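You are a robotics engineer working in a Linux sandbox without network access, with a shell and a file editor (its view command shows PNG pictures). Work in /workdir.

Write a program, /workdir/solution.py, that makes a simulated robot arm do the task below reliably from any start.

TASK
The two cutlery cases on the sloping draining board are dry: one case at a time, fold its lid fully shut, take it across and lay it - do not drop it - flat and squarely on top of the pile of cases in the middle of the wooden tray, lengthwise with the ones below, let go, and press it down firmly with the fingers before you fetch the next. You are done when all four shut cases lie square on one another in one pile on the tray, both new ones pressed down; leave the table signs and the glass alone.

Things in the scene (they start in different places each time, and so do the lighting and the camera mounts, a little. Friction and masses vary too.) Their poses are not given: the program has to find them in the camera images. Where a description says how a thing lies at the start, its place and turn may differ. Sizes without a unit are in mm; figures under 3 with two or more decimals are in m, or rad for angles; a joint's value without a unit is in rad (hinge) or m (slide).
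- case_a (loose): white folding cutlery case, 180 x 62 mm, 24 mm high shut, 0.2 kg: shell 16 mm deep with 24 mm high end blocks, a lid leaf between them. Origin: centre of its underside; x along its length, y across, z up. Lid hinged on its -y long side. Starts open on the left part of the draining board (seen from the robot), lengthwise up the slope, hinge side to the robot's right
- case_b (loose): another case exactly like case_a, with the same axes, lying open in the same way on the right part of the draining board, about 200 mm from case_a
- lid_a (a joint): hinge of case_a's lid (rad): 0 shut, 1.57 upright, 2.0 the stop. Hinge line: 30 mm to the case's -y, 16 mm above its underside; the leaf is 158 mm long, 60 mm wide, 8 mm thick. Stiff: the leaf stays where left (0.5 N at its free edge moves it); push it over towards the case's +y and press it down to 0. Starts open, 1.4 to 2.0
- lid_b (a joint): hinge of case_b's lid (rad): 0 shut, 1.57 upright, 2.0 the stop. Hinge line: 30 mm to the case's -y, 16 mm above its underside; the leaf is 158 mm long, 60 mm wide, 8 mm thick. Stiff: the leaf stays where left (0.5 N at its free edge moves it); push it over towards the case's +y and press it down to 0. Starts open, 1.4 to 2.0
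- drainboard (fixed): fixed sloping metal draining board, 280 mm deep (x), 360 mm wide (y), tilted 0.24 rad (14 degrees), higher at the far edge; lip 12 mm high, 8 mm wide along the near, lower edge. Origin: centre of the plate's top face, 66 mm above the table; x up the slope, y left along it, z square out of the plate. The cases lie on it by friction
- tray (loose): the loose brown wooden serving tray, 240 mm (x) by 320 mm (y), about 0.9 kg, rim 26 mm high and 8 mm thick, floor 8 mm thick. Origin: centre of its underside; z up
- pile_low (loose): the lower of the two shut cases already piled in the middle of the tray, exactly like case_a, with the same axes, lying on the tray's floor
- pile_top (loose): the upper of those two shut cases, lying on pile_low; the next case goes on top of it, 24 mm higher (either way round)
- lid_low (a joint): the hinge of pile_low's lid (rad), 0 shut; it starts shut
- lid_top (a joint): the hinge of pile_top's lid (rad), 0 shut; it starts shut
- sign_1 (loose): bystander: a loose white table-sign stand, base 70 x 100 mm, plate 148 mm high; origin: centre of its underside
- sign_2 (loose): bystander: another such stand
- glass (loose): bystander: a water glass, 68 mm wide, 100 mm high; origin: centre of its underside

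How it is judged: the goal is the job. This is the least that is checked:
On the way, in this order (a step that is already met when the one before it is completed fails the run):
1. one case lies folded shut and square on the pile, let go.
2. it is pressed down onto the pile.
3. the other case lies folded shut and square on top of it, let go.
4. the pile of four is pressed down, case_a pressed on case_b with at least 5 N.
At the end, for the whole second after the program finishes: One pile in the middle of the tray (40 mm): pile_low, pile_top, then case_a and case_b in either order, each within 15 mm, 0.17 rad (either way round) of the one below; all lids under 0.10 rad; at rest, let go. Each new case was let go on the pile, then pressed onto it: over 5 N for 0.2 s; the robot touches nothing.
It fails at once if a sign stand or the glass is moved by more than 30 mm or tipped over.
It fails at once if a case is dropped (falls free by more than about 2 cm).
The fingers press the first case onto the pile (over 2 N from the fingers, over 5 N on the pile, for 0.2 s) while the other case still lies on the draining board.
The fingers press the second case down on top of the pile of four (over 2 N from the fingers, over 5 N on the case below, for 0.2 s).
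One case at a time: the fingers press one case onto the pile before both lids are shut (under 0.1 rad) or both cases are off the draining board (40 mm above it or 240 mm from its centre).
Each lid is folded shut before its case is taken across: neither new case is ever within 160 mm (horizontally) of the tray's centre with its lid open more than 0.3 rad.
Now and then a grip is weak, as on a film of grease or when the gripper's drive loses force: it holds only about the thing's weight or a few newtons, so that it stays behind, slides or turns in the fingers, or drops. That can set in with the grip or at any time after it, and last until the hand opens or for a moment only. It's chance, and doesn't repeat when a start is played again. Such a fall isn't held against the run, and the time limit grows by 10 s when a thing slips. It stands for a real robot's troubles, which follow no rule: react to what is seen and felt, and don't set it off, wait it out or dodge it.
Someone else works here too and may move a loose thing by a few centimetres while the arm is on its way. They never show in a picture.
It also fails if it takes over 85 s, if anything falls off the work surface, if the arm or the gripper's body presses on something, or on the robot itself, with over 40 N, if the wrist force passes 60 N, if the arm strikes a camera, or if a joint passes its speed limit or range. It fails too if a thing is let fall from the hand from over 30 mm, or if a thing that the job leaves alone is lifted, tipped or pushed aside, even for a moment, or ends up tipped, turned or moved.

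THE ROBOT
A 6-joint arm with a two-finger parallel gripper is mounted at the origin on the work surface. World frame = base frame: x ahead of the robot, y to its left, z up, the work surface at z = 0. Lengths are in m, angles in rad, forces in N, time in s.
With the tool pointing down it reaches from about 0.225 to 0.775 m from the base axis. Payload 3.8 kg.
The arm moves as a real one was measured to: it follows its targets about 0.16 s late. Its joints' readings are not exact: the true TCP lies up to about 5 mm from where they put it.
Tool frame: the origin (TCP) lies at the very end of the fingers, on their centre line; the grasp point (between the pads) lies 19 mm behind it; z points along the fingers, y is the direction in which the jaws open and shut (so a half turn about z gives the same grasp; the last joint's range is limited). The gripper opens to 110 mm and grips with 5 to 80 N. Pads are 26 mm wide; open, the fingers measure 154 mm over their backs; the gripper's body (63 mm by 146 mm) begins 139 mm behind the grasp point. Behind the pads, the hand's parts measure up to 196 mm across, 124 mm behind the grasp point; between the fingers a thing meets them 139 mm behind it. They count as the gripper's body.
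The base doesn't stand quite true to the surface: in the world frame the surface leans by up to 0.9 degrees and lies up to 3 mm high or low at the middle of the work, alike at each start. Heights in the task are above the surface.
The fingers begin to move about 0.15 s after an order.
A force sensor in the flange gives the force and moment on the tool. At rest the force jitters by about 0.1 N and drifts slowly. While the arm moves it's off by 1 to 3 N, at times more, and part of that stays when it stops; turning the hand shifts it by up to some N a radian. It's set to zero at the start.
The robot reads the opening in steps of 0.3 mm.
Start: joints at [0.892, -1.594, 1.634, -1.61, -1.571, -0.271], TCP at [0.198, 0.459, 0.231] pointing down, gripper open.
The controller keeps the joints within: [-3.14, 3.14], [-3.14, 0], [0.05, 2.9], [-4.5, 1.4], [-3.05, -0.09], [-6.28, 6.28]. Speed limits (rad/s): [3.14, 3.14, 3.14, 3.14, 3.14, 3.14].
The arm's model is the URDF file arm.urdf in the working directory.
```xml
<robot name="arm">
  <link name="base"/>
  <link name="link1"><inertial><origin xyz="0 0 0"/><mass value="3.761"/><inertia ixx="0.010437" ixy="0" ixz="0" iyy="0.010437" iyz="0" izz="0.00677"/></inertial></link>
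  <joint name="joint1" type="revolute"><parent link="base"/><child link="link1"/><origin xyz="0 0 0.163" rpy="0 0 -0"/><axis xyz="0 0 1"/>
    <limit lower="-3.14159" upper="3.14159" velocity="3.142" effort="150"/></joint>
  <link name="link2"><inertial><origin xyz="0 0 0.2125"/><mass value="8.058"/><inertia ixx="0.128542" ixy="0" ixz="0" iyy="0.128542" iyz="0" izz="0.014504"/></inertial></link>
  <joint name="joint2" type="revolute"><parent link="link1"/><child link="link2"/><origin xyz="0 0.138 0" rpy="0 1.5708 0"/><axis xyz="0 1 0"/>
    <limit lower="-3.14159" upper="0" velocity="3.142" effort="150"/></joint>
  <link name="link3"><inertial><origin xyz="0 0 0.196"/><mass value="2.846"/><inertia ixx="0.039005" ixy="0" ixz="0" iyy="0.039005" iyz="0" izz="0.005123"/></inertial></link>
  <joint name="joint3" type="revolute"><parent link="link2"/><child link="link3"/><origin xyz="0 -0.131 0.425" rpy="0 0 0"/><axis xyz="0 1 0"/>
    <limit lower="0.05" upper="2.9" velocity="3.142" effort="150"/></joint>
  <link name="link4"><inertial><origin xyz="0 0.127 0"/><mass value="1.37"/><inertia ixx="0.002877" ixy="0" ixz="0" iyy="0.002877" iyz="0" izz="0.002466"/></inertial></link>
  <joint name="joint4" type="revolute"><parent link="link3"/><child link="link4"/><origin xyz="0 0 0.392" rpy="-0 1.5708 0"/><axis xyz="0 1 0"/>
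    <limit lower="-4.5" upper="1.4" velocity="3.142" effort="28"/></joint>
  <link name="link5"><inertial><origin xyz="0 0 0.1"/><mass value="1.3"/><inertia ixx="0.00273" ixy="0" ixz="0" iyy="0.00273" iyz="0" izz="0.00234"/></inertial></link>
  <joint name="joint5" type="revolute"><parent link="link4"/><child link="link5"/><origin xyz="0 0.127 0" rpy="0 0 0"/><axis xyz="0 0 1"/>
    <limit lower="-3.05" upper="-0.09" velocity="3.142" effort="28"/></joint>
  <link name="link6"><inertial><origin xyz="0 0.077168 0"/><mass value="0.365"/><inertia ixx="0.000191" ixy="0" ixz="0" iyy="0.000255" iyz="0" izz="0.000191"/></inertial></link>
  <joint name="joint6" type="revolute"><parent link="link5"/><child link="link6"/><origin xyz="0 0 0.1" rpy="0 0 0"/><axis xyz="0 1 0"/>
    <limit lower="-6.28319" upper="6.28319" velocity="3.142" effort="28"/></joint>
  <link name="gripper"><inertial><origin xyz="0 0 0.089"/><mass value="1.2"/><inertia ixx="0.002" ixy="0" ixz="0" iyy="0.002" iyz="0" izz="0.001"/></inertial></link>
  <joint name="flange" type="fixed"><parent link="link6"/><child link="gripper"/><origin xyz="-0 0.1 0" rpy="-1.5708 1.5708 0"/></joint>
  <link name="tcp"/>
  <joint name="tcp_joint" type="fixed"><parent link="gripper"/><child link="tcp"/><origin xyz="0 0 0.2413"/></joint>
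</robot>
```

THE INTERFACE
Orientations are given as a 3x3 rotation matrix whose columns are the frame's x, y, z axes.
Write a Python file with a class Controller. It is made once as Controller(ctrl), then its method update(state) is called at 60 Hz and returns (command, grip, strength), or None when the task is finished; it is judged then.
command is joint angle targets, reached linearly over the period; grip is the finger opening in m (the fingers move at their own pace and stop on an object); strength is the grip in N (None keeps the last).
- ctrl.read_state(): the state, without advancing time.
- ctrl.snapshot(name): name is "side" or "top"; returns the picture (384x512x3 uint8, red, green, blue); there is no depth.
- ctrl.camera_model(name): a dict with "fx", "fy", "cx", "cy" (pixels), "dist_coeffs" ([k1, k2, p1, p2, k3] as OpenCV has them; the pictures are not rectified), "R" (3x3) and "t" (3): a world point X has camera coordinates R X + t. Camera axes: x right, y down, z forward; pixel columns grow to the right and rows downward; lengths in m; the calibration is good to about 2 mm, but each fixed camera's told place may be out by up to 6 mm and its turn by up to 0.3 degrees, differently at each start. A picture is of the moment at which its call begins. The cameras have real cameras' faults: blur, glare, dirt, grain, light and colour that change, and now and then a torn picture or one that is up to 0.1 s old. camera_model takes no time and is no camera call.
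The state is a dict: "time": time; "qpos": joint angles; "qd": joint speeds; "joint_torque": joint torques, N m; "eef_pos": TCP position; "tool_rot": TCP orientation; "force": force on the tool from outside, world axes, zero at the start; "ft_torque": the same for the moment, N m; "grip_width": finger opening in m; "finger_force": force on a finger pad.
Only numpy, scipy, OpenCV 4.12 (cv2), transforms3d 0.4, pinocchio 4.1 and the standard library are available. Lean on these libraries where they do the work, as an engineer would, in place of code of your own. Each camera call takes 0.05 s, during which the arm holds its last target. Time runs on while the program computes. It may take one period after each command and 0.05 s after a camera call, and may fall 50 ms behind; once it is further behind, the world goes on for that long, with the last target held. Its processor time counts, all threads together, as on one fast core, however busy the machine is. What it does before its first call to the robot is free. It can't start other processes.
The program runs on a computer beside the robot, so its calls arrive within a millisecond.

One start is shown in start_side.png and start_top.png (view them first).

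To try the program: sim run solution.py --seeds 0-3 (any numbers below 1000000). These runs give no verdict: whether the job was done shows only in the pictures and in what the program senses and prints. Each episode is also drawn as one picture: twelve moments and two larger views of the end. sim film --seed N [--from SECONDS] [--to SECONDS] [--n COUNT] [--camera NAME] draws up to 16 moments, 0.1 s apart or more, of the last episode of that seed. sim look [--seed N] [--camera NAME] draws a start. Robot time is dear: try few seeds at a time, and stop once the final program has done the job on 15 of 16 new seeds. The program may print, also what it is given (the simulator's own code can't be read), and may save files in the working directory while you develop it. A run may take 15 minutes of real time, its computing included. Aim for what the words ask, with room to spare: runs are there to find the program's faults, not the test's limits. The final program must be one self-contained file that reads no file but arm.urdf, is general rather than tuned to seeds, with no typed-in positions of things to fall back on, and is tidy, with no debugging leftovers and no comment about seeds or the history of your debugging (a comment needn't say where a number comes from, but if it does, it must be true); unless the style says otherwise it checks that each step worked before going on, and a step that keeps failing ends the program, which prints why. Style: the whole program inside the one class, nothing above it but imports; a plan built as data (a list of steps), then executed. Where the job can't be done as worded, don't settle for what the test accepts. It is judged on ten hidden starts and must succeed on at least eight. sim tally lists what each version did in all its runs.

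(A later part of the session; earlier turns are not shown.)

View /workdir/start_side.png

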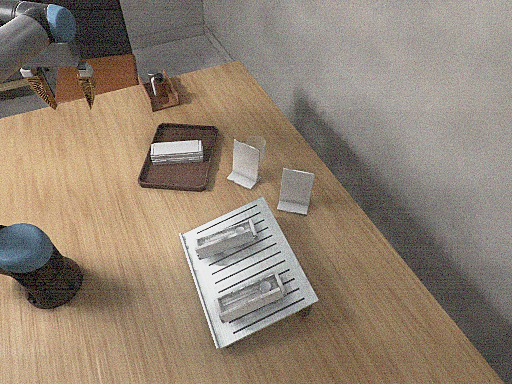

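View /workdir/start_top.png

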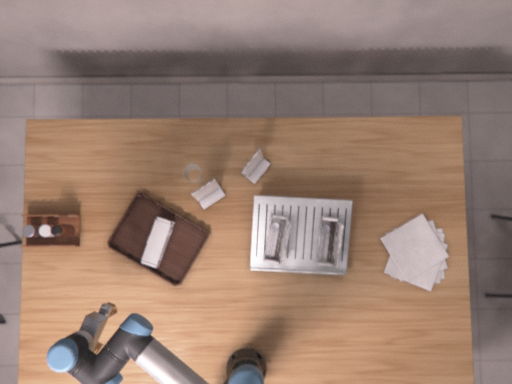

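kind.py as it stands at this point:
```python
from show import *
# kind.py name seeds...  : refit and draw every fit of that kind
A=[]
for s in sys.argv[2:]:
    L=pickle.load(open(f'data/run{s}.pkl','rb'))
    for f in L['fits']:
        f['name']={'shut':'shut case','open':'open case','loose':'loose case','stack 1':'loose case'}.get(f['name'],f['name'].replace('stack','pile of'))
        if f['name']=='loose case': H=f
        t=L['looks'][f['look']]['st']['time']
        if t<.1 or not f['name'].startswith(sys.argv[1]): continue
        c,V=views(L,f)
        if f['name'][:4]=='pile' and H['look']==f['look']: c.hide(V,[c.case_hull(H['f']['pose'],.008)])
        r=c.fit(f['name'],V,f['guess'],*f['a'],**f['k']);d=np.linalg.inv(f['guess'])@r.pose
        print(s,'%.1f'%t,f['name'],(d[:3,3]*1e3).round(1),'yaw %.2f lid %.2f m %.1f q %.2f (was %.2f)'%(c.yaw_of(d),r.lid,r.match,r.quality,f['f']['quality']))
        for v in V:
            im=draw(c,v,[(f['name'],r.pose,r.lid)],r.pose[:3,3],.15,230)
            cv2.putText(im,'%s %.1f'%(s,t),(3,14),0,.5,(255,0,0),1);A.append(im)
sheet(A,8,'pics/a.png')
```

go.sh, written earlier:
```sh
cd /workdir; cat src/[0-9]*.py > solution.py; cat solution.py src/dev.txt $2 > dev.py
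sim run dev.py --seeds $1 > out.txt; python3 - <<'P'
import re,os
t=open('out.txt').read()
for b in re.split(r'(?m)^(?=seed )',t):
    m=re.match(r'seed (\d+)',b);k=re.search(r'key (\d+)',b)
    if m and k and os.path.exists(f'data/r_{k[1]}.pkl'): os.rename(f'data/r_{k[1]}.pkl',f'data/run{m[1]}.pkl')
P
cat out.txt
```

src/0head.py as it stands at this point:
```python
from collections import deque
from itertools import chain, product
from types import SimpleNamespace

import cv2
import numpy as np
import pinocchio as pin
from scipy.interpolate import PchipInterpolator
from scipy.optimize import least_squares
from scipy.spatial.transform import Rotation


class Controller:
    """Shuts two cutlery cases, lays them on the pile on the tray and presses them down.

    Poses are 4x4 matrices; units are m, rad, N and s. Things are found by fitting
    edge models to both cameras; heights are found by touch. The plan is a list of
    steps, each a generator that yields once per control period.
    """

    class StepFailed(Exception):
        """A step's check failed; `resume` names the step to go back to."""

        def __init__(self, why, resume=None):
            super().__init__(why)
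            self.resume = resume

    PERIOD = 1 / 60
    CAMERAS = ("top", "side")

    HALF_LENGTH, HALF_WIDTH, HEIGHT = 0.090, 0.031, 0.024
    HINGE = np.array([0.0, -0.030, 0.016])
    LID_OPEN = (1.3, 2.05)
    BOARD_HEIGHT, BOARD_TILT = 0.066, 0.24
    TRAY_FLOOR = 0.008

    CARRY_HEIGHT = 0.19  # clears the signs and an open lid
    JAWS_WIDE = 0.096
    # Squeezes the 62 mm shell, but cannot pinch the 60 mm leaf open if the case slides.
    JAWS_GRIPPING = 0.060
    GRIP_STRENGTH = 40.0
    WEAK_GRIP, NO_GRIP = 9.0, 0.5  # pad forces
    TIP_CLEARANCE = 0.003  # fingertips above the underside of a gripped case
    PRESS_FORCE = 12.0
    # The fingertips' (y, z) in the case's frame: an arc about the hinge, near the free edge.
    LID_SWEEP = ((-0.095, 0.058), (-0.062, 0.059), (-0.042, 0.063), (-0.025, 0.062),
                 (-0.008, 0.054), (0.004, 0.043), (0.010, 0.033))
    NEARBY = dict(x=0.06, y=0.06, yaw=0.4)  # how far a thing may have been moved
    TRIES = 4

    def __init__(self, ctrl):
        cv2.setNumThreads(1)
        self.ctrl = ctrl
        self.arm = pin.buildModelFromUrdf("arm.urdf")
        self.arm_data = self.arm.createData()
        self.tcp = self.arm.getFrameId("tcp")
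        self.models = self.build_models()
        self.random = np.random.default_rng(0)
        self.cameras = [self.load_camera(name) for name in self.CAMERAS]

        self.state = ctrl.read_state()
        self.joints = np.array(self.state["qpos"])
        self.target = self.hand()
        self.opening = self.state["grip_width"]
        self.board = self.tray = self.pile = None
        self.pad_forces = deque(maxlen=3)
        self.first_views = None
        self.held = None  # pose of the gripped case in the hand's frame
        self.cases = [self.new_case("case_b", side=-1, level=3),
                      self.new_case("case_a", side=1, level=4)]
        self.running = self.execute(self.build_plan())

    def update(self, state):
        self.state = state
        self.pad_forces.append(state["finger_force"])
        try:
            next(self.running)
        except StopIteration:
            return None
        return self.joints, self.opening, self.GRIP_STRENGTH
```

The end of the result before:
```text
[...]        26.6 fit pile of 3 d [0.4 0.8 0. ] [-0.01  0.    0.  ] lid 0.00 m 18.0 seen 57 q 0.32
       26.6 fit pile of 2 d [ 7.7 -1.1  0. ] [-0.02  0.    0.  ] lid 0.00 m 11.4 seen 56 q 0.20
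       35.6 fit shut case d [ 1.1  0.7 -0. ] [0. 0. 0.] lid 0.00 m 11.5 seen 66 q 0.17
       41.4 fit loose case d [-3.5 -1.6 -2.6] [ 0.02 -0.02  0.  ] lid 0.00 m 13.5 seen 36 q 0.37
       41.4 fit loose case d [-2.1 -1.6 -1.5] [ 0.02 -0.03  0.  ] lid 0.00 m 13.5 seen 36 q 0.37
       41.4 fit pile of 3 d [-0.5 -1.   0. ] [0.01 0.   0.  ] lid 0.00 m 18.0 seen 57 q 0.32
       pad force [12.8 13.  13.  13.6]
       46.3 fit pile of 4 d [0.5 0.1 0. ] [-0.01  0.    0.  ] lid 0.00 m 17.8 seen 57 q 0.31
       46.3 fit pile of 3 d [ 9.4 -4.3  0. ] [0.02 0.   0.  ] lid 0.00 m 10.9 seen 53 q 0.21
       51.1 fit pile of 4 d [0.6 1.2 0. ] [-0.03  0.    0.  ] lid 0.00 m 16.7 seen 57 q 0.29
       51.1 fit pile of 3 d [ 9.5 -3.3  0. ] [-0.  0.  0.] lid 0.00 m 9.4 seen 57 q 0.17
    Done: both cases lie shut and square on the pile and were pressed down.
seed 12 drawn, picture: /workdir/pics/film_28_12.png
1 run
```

```bash
cd /workdir; sed -i 's/WEAK_GRIP, NO_GRIP = 9.0/WEAK_GRIP, NO_GRIP = 10.0/' src/0head.py; cat > inj.sh <<'E'
cat > src/inj.txt <<P
B2=Controller
class Controller(B2):
    def update(s,st):
        r=B2.update(s,st)
        if r is None: return r
        if s.held is not None and not hasattr(s,'t0'): s.t0=st['time']
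        if hasattr(s,'t0') and s.held is None: s.t0=1e9
        if hasattr(s,'t0') and st['time']>s.t0+$2: r=(r[0],.0626,r[2])
        return r
P
bash go.sh $1 src/inj.txt
E
bash inj.sh 20 2.0; bash inj.sh 21 2.5; bash inj.sh 22 3.2
```

```text
seed 20: ran (63.41 s, 3.16 s of it while the program computed)
  peaks (forces smoothed over 0.04 s; joint_speed as a share of its limit): {'wrist_N': 11.53, 'joint_speed': 0.55}
  printed:
    key 18767
       10.6 fit shut case d [-0.2  2.6 -0. ] [-0.01  0.    0.  ] lid 0.00 m 9.3 seen 68 q 0.14
       10.6 fit open case d [-0.2  5.  -0. ] [0. 0. 0.] lid 1.37 m 3.3 seen 60 q 0.05
    15.9 s, carry case_b: the case slipped out of the fingers
       pad force [ 0.1 13.  13.  13.1]
       17.0 fit pile of 3 d [ -9.  -17.3   0. ] [0.03 0.   0.  ] lid 0.00 m 0.5 seen 53 q 0.01
       17.0 fit pile of 2 d [-0.4  0.8  0. ] [0.05 0.   0.  ] lid 0.00 m 21.6 seen 51 q 0.42
       17.0 fit loose case d [ 0.  -3.7 -5. ] [-0.1  -0.17 -0.28] lid 0.00 m 31.7 seen 79 q 0.40
       17.0 fit loose case d [-0.1  0.1 -0.1] [ 0. -0.  0.] lid 0.00 m 31.7 seen 79 q 0.40
       22.2 fit loose case d [0.5 0.1 0. ] [-0.  0. -0.] lid 0.00 m 31.9 seen 79 q 0.40
       27.2 fit loose case d [-3.6  8.6 -8. ] [0.02 0.01 0.  ] lid 0.00 m 16.6 seen 48 q 0.34
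       27.2 fit loose case d [ -3.    5.6 -10.3] [-0.02  0.05  0.  ] lid 0.00 m 16.7 seen 49 q 0.34
       27.2 fit pile of 2 d [-0.4  1.1  0. ] [0.05 0.   0.  ] lid 0.00 m 21.4 seen 51 q 0.42
       pad force [13.3 14.9 14.9 27.8]
       32.0 fit pile of 3 d [-1.  -0.3  0. ] [0.01 0.   0.  ] lid 0.00 m 18.0 seen 51 q 0.35
       32.0 fit pile of 2 d [ 3.7 10.5  0. ] [-0.02  0.    0.  ] lid 0.00 m 9.4 seen 51 q 0.19
       37.3 fit pile of 3 d [-4.4 -1.   0. ] [-0.01  0.    0.  ] lid 0.00 m 19.1 seen 53 q 0.36
       37.3 fit pile of 2 d [ 2.8 10.1  0. ] [-0.01  0.    0.  ] lid 0.00 m 10.2 seen 51 q 0.20
       45.9 fit shut case d [-1.1  1.9 -0. ] [ 0.01  0.   -0.  ] lid 0.00 m 7.8 seen 68 q 0.11
       45.9 fit open case d [ 1.5 10.8  0. ] [ 0.03  0.   -0.  ] lid 1.30 m 5.0 seen 59 q 0.09
       51.5 fit loose case d [ 5.3  9.4 -1.3] [-0.02 -0.01  0.  ] lid 0.00 m 18.4 seen 46 q 0.40
       51.5 fit loose case d [ 5.4  9.5 -1.4] [-0.01 -0.01  0.  ] lid 0.00 m 18.4 seen 46 q 0.40
       51.5 fit pile of 3 d [0.3 0.3 0. ] [-0.  0.  0.] lid 0.00 m 18.5 seen 53 q 0.35
       pad force [13.3 13.6 13.6 13.9]
       56.6 fit pile of 4 d [-1.2  0.2  0. ] [-0.01  0.    0.  ] lid 0.00 m 20.7 seen 53 q 0.39
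       56.6 fit pile of 3 d [ 7.3 10.   0. ] [-0.09  0.    0.  ] lid 0.00 m 11.9 seen 50 q 0.24
       61.7 fit pile of 4 d [-1.1  0.3  0. ] [-0.01  0.    0.  ] lid 0.00 m 21.1 seen 53 q 0.40
       61.7 fit pile of 3 d [6.  7.9 0. ] [-0.06  0.    0.  ] lid 0.00 m 11.6 seen 53 q 0.22
    Done: both cases lie shut and square on the pile and were pressed down.
seed 20 drawn, picture: /workdir/pics/film_29_20.png
1 run
seed 21: ran (63.23 s, 2.98 s of it while the program computed)
  peaks (forces smoothed over 0.04 s; joint_speed as a share of its limit): {'wrist_N': 12.09, 'joint_speed': 0.53}
  printed:
    key 15944
       10.2 fit shut case d [-0.3  1.   0. ] [-0.03  0.    0.  ] lid 0.00 m 8.6 seen 66 q 0.13
       10.2 fit open case d [-0.2  5.9  0. ] [ 0.02  0.   -0.  ] lid 1.44 m 7.0 seen 58 q 0.12
    16.1 s, carry case_b: the case slipped out of the fingers
       pad force [ 0.1 15.2 15.2 15.6]
       17.3 fit pile of 3 d [ -5.8 -10.9   0. ] [-0.25  0.    0.  ] lid 0.00 m 1.5 seen 51 q 0.03
       17.3 fit pile of 2 d [0.6 0.2 0. ] [0.01 0.   0.  ] lid 0.00 m 19.1 seen 50 q 0.38
       17.3 fit loose case d [-1.6 10.1 -9.4] [-0.02  0.16  0.09] lid 0.00 m 29.0 seen 70 q 0.41
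       17.3 fit loose case d [-0.7 -0.8  2.5] [0.01 0.02 0.  ] lid 0.00 m 29.2 seen 71 q 0.41
       22.4 fit loose case d [-0.4 -0.  -0. ] [0.02 0.   0.  ] lid 0.00 m 27.6 seen 70 q 0.40
       27.2 fit loose case d [-1.   2.3 -4.8] [-0.01  0.02  0.  ] lid 0.00 m 18.8 seen 44 q 0.43
       27.2 fit loose case d [-1.3  1.2 -5.7] [-0.02  0.02  0.  ] lid 0.00 m 18.7 seen 44 q 0.43
       27.2 fit pile of 2 d [0.7 0.  0. ] [-0.  0.  0.] lid 0.00 m 19.2 seen 43 q 0.44
       pad force [13.5 13.7 13.8 13.9]
       32.2 fit pile of 3 d [-2.4 -0.4  0. ] [-0.03  0.    0.  ] lid 0.00 m 20.4 seen 49 q 0.41
       32.2 fit pile of 2 d [ 5.  13.6  0. ] [-0.02  0.    0.  ] lid 0.00 m 10.3 seen 50 q 0.21
       37.1 fit pile of 3 d [-3.   0.4  0. ] [-0.02  0.    0.  ] lid 0.00 m 21.0 seen 50 q 0.42
       37.1 fit pile of 2 d [ 6.  10.1  0. ] [-0.02  0.    0.  ] lid 0.00 m 13.6 seen 50 q 0.27
       45.6 fit shut case d [-0.4  2.6  0. ] [-0.  0.  0.] lid 0.00 m 9.1 seen 68 q 0.13
       45.6 fit open case d [-0.1 13.2 -0. ] [0.09 0.   0.  ] lid 1.30 m 8.7 seen 52 q 0.17
       51.6 fit loose case d [-4.8 -0.9 -5.8] [ 0.01  0.02 -0.  ] lid 0.00 m 18.4 seen 45 q 0.41
       51.6 fit loose case d [-5.  -1.2 -6.1] [0.   0.02 0.  ] lid 0.00 m 18.4 seen 45 q 0.41
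       51.6 fit pile of 3 d [ 0.7 -0.   0. ] [-0.01  0.    0.  ] lid 0.00 m 19.9 seen 43 q 0.46
       pad force [20.6 20.6 20.7 20.9]
       56.6 fit pile of 4 d [-2.  -1.9  0. ] [0.04 0.   0.  ] lid 0.00 m 19.9 seen 50 q 0.40
       56.6 fit pile of 3 d [6.2 6.9 0. ] [-0.03  0.    0.  ] lid 0.00 m 8.6 seen 50 q 0.17
       61.4 fit pile of 4 d [-2.1 -1.8  0. ] [0.04 0.   0.  ] lid 0.00 m 20.5 seen 50 q 0.41
       61.4 fit pile of 3 d [4.7 6.  0. ] [-0.03  0.    0.  ] lid 0.00 m 13.5 seen 50 q 0.27
    Done: both cases lie shut and square on the pile and were pressed down.
seed 21 drawn, picture: /workdir/pics/film_30_21.png
1 run
seed 22: stopped at 64.74 s: the program stopped with an error, or used up its computing time (64.74 s, 3.76 s of it while the program computed)
  peaks (forces smoothed over 0.04 s; joint_speed as a share of its limit): {'wrist_N': 25.06, 'joint_speed': 0.64}
  printed:
    Traceback (most recent call last):
      File "/workdir/dev.py", line 960, in update
        r=B2.update(s,st)
      File "/workdir/dev.py", line 955, in update
        s.sv=1;pickle.dump(s.L,open('/workdir/data/r_%d.pkl'%s.key,'wb'))
               ~~~~~~~~~~~^^^^^^^^^^^^^^^^^^^^^^^^^^^^^^^^^^^^^^^^^^^^^^^
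    OSError: [Errno 27] File too large
    key 10606
       4.1 fit open case d [-0.9 -6.2  0. ] [0.01 0.   0.  ] lid 1.33 m 19.4 seen 57 q 0.34
       5.5 fit open case d [ 0.4  5.  -0. ] [-0.03  0.    0.  ] lid 1.42 m 10.6 seen 40 q 0.27
       5.5 fit open case d [ 0.4  5.5 -0. ] [-0.03  0.   -0.  ] lid 1.43 m 10.7 seen 40 q 0.27
       10.7 fit shut case d [ 0.4 10.3 -0. ] [-0.01  0.    0.  ] lid 0.00 m 11.7 seen 66 q 0.18
       10.7 fit open case d [ 2.6 10.9 -0. ] [-0.02  0.    0.  ] lid 1.33 m 3.0 seen 57 q 0.05
       17.1 fit loose case d [-3.8  7.2  3.3] [0.   0.01 0.  ] lid 0.00 m -2.3 seen 43 q -0.05
       17.1 fit loose case d [-20.5  -3.6 -11.3] [ 0.02 -0.6  -0.  ] lid 0.00 m 0.2 seen 40 q 0.01
    17.1 s, carry case_b: the case in the fingers is not to be seen
    17.7 s, carry case_b: the case slipped out of the fingers
       pad force [ 0.  13.  13.  13.1]
       18.9 fit pile of 3 d [-12.8 -17.1   0. ] [0.01 0.   0.  ] lid 0.00 m 3.2 seen 51 q 0.06
       18.9 fit pile of 2 d [-0.1  0.6  0. ] [0. 0. 0.] lid 0.00 m 21.6 seen 51 q 0.43
       18.9 fit loose case d [  2.9  -3.2 -10.8] [-0.01  0.02 -0.46] lid 0.00 m 29.9 seen 79 q 0.38
       18.9 fit loose case d [-0.5 -1.9  1.8] [-0.01 -0.01 -0.02] lid 0.00 m 30.1 seen 79 q 0.38
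       24.5 fit loose case d [ 0.1 -0.1 -0. ] [-0.  0.  0.] lid 0.00 m 30.1 seen 79 q 0.38
       30.0 fit loose case d [-1.9  5.  -6. ] [0.01 0.02 0.  ] lid 0.00 m 19.1 seen 44 q 0.43
       30.0 fit loose case d [-3.7  1.9 -9.3] [-0.02  0.07  0.  ] lid 0.00 m 20.3 seen 44 q 0.46
       30.0 fit pile of 2 d [-0.2  0.4  0. ] [0.01 0.   0.  ] lid 0.00 m 21.3 seen 49 q 0.44
       pad force [16.3 16.6 17.3 17.5]
       34.6 fit pile of 3 d [-0.4  4.1  0. ] [0. 0. 0.] lid 0.00 m 20.8 seen 48 q 0.44
       34.6 fit pile of 2 d [ 3.3 10.4  0. ] [-0.03  0.    0.  ] lid 0.00 m 9.8 seen 47 q 0.21
       39.6 fit pile of 3 d [-0.2  4.6  0. ] [-0.01  0.    0.  ] lid 0.00 m 21.4 seen 49 q 0.44
       39.6 fit pile of 2 d [ 3.1 10.5  0. ] [-0.04  0.    0.  ] lid 0.00 m 10.5 seen 48 q 0.22
       48.6 fit shut case d [-0.3  2.4  0. ] [0.04 0.   0.  ] lid 0.00 m 15.8 seen 59 q 0.27
       48.6 fit open case d [16.6 50.3  0. ] [ 0.01  0.   -0.  ] lid 1.31 m 5.4 seen 47 q 0.12
       54.6 fit loose case d [-3.5  0.6 -2.9] [-0.02 -0.02  0.  ] lid 0.00 m 18.2 seen 43 q 0.43
       54.6 fit loose case d [-3.4  0.8 -2.7] [-0.02 -0.02  0.  ] lid 0.00 m 18.2 seen 43 q 0.43
       54.6 fit pile of 3 d [ 0.  -1.2  0. ] [0.01 0.   0.  ] lid 0.00 m 20.5 seen 48 q 0.43
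       pad force [12.9 13.1 13.1 13.5]
       59.7 fit pile of 4 d [-0.8 -1.5  0. ] [0. 0. 0.] lid 0.00 m 20.8 seen 48 q 0.43
       59.7 fit pile of 3 d [2.3 3.  0. ] [0. 0. 0.] lid 0.00 m 9.9 seen 48 q 0.20
       64.4 fit pile of 4 d [-0.8 -1.3  0. ] [-0.  0.  0.] lid 0.00 m 21.3 seen 49 q 0.44
       64.4 fit pile of 3 d [2.3 3.  0. ] [-0.01  0.    0.  ] lid 0.00 m 10.3 seen 48 q 0.21
    Done: both cases lie shut and square on the pile and were pressed down.
seed 22 drawn, picture: /workdir/pics/film_31_22.png
1 run
```

View /workdir/pics/film_31_22.png

```bash
cd /workdir; python3 kind.py loose 20 21 >/dev/null; wc -l solution.py; ls -la data/run2*; cat src/1plan.py | sed -n 55,330p
```

View /workdir/pics/a.png

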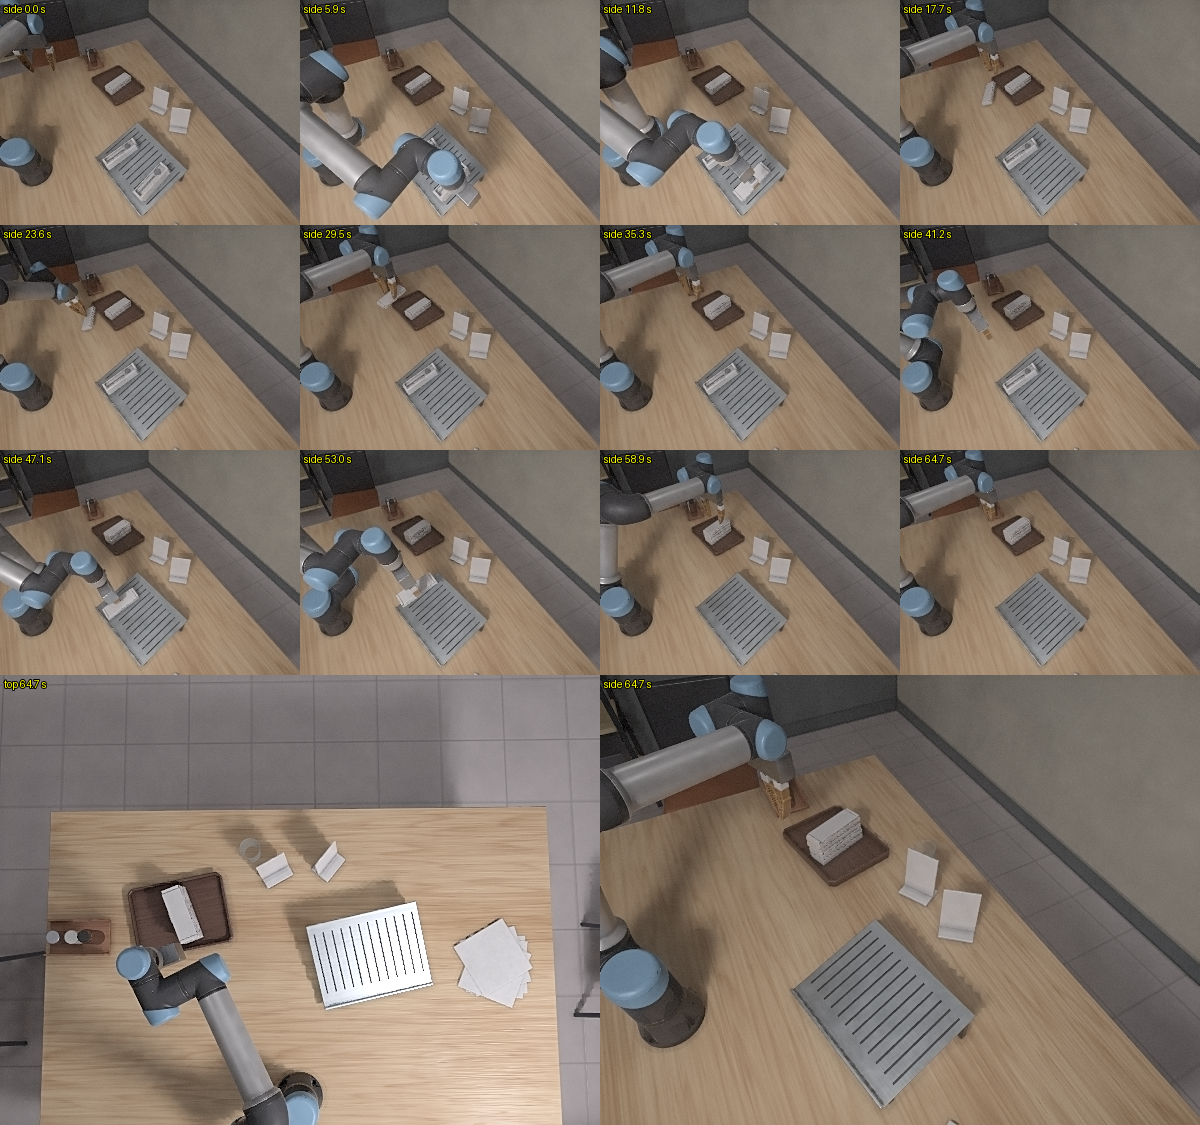

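```text
922 solution.py
-rw-r--r-- 1 agent agent 34613243 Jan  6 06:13 data/run2.pkl
-rw-r--r-- 1 agent agent 65424779 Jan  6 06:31 data/run20.pkl
-rw-r--r-- 1 agent agent 65424779 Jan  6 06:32 data/run21.pkl
-rw-r--r-- 1 agent agent 67108864 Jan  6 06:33 data/run22.pkl
    def watch_grip(self, case):
        """Fail the running step as soon as a held case is gone."""
        if self.held is not None and max(self.pad_forces) < self.NO_GRIP:
            case.pose, case.rests_on, self.held = self.hand() @ self.held, None, None
            raise self.StepFailed("the case slipped out of the fingers", "find")

    # --------------------------------------------------------------------- steps

    def survey(self):
        """Find the board and the tray, align the cameras on them, then find the cases."""
        yield
        self.board = None
        self.cameras = [self.load_camera(name) for name in self.CAMERAS]
        views = self.first_views = self.look(frames=5)
        guesses = {"board": self.find_board(views[0]), "tray": self.find_tray(views[0])}
        sightings = [[self.locate(name, [view], guess, dict(x=0.025, y=0.025, yaw=0.1), tries=600)
                      for view in views] for name, guess in guesses.items()]
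        self.reconcile_cameras(sightings)
        self.board, self.tray = (
            self.locate(name, views, poses[0], dict(x=0.01, y=0.01, yaw=0.02), tries=200)
            for name, poses in zip(guesses, sightings))
        for view in views:
            self.prepare(view)
        middle = self.tray @ self.pose(z=self.TRAY_FLOOR + self.HEIGHT)
        self.pile = self.locate("pile of 2", views, middle, self.NEARBY)
        for case in self.cases:
            case.pose = self.fit_open(views, self.board @ self.pose(y=0.1 * case.side)).pose

    def find_case(self, case):
        """Go to the case and see where it lies now."""
        if case.rests_on is None:
            yield from self.search(case)
        elif case.is_open:
            self.opening = 0.0
            yield from self.travel(self.vantage(self.handy(case.pose), case.pose))
            case.pose = self.trusted(self.fit_open(self.look(), case.pose), "open case")
        else:
            yield from self.sight_case(case)

    def shut_lid(self, case):
        """Fold the lid over with the shut fingers; it is shut if they stop at its height."""
        hand = self.handy(case.pose)

        def at(y, z):
            return self.pose(*case.pose[:3, :3] @ (0, y, z)) @ hand

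        self.opening = 0.0
        if case.rests_on == "board":
            yield from self.travel(at(self.LID_SWEEP[0][0], 0.1))
            if case.is_open:
                self.require_unmoved("open case", case.pose, "find", lid=self.LID_OPEN)
            yield from self.move(*(at(y, z) for y, z in self.LID_SWEEP), speed=0.1)
        else:
            yield from self.travel(at(0, 0.07), at(0, self.HEIGHT + 0.015))
        up = case.pose[:3, 2]
        top = case.pose[:3, 3] @ up + self.HEIGHT
        slack = 0.008 if case.rests_on == "board" else 0.014
        free = yield from self.touch(up, self.target[:3, 3] @ up - top + slack + 0.003)
        if free is not None and case.rests_on == "board":
            yield from self.push(up, free, 6.0, 0.1)
        case.felt_offset = self.hand()[:3, 3] @ up - top
        if free is None or case.felt_offset > slack:
            case.rests_on = None
            raise self.StepFailed("the fingers did not come down on a shut lid", "find")
        case.is_open = False
        yield from self.move(self.target @ self.pose(z=0.01), settle=0)

    def sight_case(self, case):
        """Stand aside and see where the shut case lies."""
        yield from self.travel(self.vantage(self.handy(case.pose), case.pose))
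        views = self.look()
        model = {"board": "shut case", "pile": f"pile of {case.level}", "other": "loose case"}
        shut = self.fit(model[case.rests_on], views, case.pose, self.NEARBY)
        if case.rests_on == "board" and self.clearly_better(self.fit_open(views, case.pose), shut):
            case.is_open = True
            raise self.StepFailed("the lid stands open", "find")
        case.pose = self.trusted(shut, "case")

    def grip_case(self, case):
        """Lower the open fingers round the middle of the case and close them."""
        above = self.handy(case.pose) @ self.pose(z=case.felt_offset + self.HEIGHT + 0.005)
        self.opening = self.JAWS_WIDE
        yield from self.travel(above @ self.pose(z=0.05), above, settle=0.2)
        depth = self.HEIGHT + 0.005 - self.TIP_CLEARANCE
        yield from self.touch(above[:3, 2], depth, force=5.0, speed=0.028)
        if (above - self.target)[:3, 3] @ above[:3, 2] < 0.014:
            raise self.StepFailed("the fingers were stopped above the case", "sight")
        yield from self.set_jaws(self.JAWS_GRIPPING)
        if self.state["grip_width"] > 2 * self.HALF_WIDTH + 0.004 or self.grip_is_weak():
            yield from self.let_go()
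            raise self.StepFailed("the fingers have no firm grip across the case", "sight")
        self.held = self.pose(z=-self.TIP_CLEARANCE)

    def lift_case(self, case):
        """Lift the case, gently at first; put it back if the grip weakens."""
        rest, up = self.target, self.target[:3, 2]
        clear = rest @ self.pose(z=0.015)
        high = self.pose(z=self.CARRY_HEIGHT - clear[2, 3]) @ clear
        for _ in chain(self.move(clear, speed=0.1, settle=0), self.move(high, settle=0)):
            yield
            if self.grip_is_weak():
                break
        else:
            return
        if (self.target - clear)[:3, 3] @ up > 0:
            yield from self.move(clear)
        yield from self.touch(up, (self.target - rest)[:3, 3] @ up, speed=0.028)
        yield from self.let_go()
        raise self.StepFailed("the grip went weak, so the case was put back", "sight")

    def carry_case(self, case):
        """Bring the case beside the pile and measure both in the same pictures."""
        yield from self.travel(self.vantage(self.handy(self.pile), self.pile), settle=0.3)
        hand = self.hand()
        views = self.look()
        level = self.fit("loose case", views, hand @ self.held,
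                         dict(x=0.035, y=0.015, z=0.01, yaw=0.02, pitch=0.02))
        shifted = self.fit("loose case", views, hand @ self.held,
                           dict(x=0.035, y=0.015, z=0.02, yaw=0.02, pitch=0.6), tries=4000)
        has_shifted = self.clearly_better(shifted, level)
        seen = self.trusted(shifted if has_shifted else level, "case in the fingers")
        held = np.linalg.inv(hand) @ seen
        if has_shifted:
            self.held = self.pose(*held[:3, 3], pitch=-np.arcsin(held[2, 0]))
        else:
            self.held[:2, 3] = held[:2, 3]
        self.hide(views, [self.case_hull(seen, 0.008)])
        self.follow_tray(views)
        self.pile = self.locate(f"pile of {case.level - 1}", views, self.pile, self.NEARBY)

    def lay_case(self, case):
        """Lower the case until the pile carries it, and let go."""
        place = self.nearer_way_round(self.pile @ self.pose(z=self.HEIGHT), self.target)
        yield from self.travel(place @ self.pose(z=0.014) @ np.linalg.inv(self.held))
        self.require_unmoved("tray", self.tray, "carry",
                             hidden=[self.case_hull(self.hand() @ self.held, 0.01, case.level)])
        free = yield from self.touch(place[:3, 2], 0.026)
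        if free is None and not self.grip_is_weak():
            raise self.StepFailed("the case did not meet the pile", "carry")
        case.pose, case.rests_on = place, "pile"
        case.felt_offset = max((self.hand() @ self.held - place)[2, 3], 0.0)
        yield from self.let_go()

    def inspect_pile(self, case):
        """Stand aside and check that the case lies square on the one below."""
        yield from self.travel(self.vantage(self.handy(case.pose), case.pose))
        views = self.look()
        self.follow_tray(views)
        seen = self.seen_on_pile(views, case)
        if seen is None:
            case.rests_on, case.pressed = None, False
            raise self.StepFailed("the case is not seen on the pile", "find")
        case.pose = seen
        error = np.linalg.inv(self.pile) @ case.pose
        shift, turn = np.hypot(*error[:2, 3]), abs(self.yaw_of(error))
        limit = 0.011 if case.relaid or case.pressed else 0.008
        if shift > limit or turn > 10 * limit:
            case.relaid, case.pressed = True, False
            raise self.StepFailed(f"it lies {shift * 1000:.0f} mm and {turn:.2f} rad out of square",
                                  "grip")
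        if case.pressed:
            self.pile = case.pose

    def press_case(self, case):
        """Press the middle of the lid with the shut fingers."""
        top = self.handy(case.pose) @ self.pose(z=self.HEIGHT)
        self.opening = 0.0
        yield from self.travel(top @ self.pose(z=0.012))
        free = yield from self.touch(top[:3, 2], 0.025)
        if free is None or not (yield from self.push(top[:3, 2], free, self.PRESS_FORCE, 0.6)):
            raise self.StepFailed("the pressing force did not build up", "inspect")
        case.pressed = True

    # ------------------------------------------------------- checks and recovery

    def let_go(self):
        self.held = None
        yield from self.set_jaws(self.JAWS_WIDE)

    def follow_tray(self, views):
        """If someone has moved the tray, move the known pile with it."""
        tray = self.locate("tray", views, self.tray, self.NEARBY, tries=1200)
        motion = np.linalg.inv(self.tray) @ tray
        if np.hypot(*motion[:2, 3]) > 0.005 or abs(self.yaw_of(motion)) > 0.03:
            self.tray, self.pile = tray, tray @ np.linalg.inv(self.tray) @ self.pile

    def seen_on_pile(self, views, case):
        """The case's pose if the pile looks higher by it, else None."""
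        higher, lower = (self.fit(f"pile of {case.level - k}", views,
                                  self.pile @ self.pose(z=(1 - k) * self.HEIGHT), self.NEARBY)
                         for k in (0, 1))
        return higher.pose if higher.quality > lower.quality else None

    def require_unmoved(self, name, pose, resume, hidden=(), **options):
        """A last look past the hand: fail if the thing fits clearly better somewhere else."""
        views = self.look(hidden=hidden)
        here = self.fit(name, views, pose, dict(x=0.005, y=0.005, yaw=0.04), tries=200, **options)
        anywhere = self.fit(name, views, pose, self.NEARBY, **options)
        if self.clearly_better(anywhere, here):
            raise self.StepFailed(f"the {name} has been moved", resume)

    def search(self, case):
        """Find a case that is no longer where it was: on the pile, on wood, or on the board."""
        last = self.pose(*case.pose[:2, 3], 0.03, self.yaw_of(case.pose))
        yield from self.travel(self.vantage(self.handy(last), last, spread=0.07))
        views = self.look(frames=5)

        seen = self.seen_on_pile(views, case)
        if seen is not None:
            case.pose, case.rests_on, case.felt_offset = seen, "pile", 0.0
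            raise self.StepFailed("the case lies on the pile", "inspect")

        self.hide(views, [self.case_hull(self.pile, 0.004, case.level - 1)] + [
            self.apply(other.pose, [*product((-0.09, 0.09), (-0.04, 0.03), (0, 0.05))])
            for other in self.cases if other.level > case.level])
        guess, share = self.find_new_white(views[0], last)
        if share > 0.35:
            reach = dict(x=0.04, y=0.03, z=0.035, yaw=0.25, pitch=0.5, roll=0.5)
            rough = self.fit("loose case", views, guess, reach, tries=12000).pose
            reach = dict(x=0.012, y=0.01, z=0.012, yaw=0.08, pitch=0.15, roll=0.25)
            case.pose = self.locate("loose case", views, rough, reach)
            case.rests_on, case.is_open = "other", False
            return

        local = np.linalg.inv(self.board) @ self.nearer_way_round(last, self.board)
        guess = self.board @ self.pose(*local[:2, 3].clip(-0.12, 0.12), yaw=self.yaw_of(local))
        shut = self.fit("shut case", views, guess, dict(x=0.09, y=0.12, yaw=0.7), tries=12000)
        opened = self.fit_open(views, guess)
        case.is_open = self.clearly_better(opened, shut)
        case.pose = self.trusted(opened if case.is_open else shut, "case")
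        case.rests_on = "board"
```

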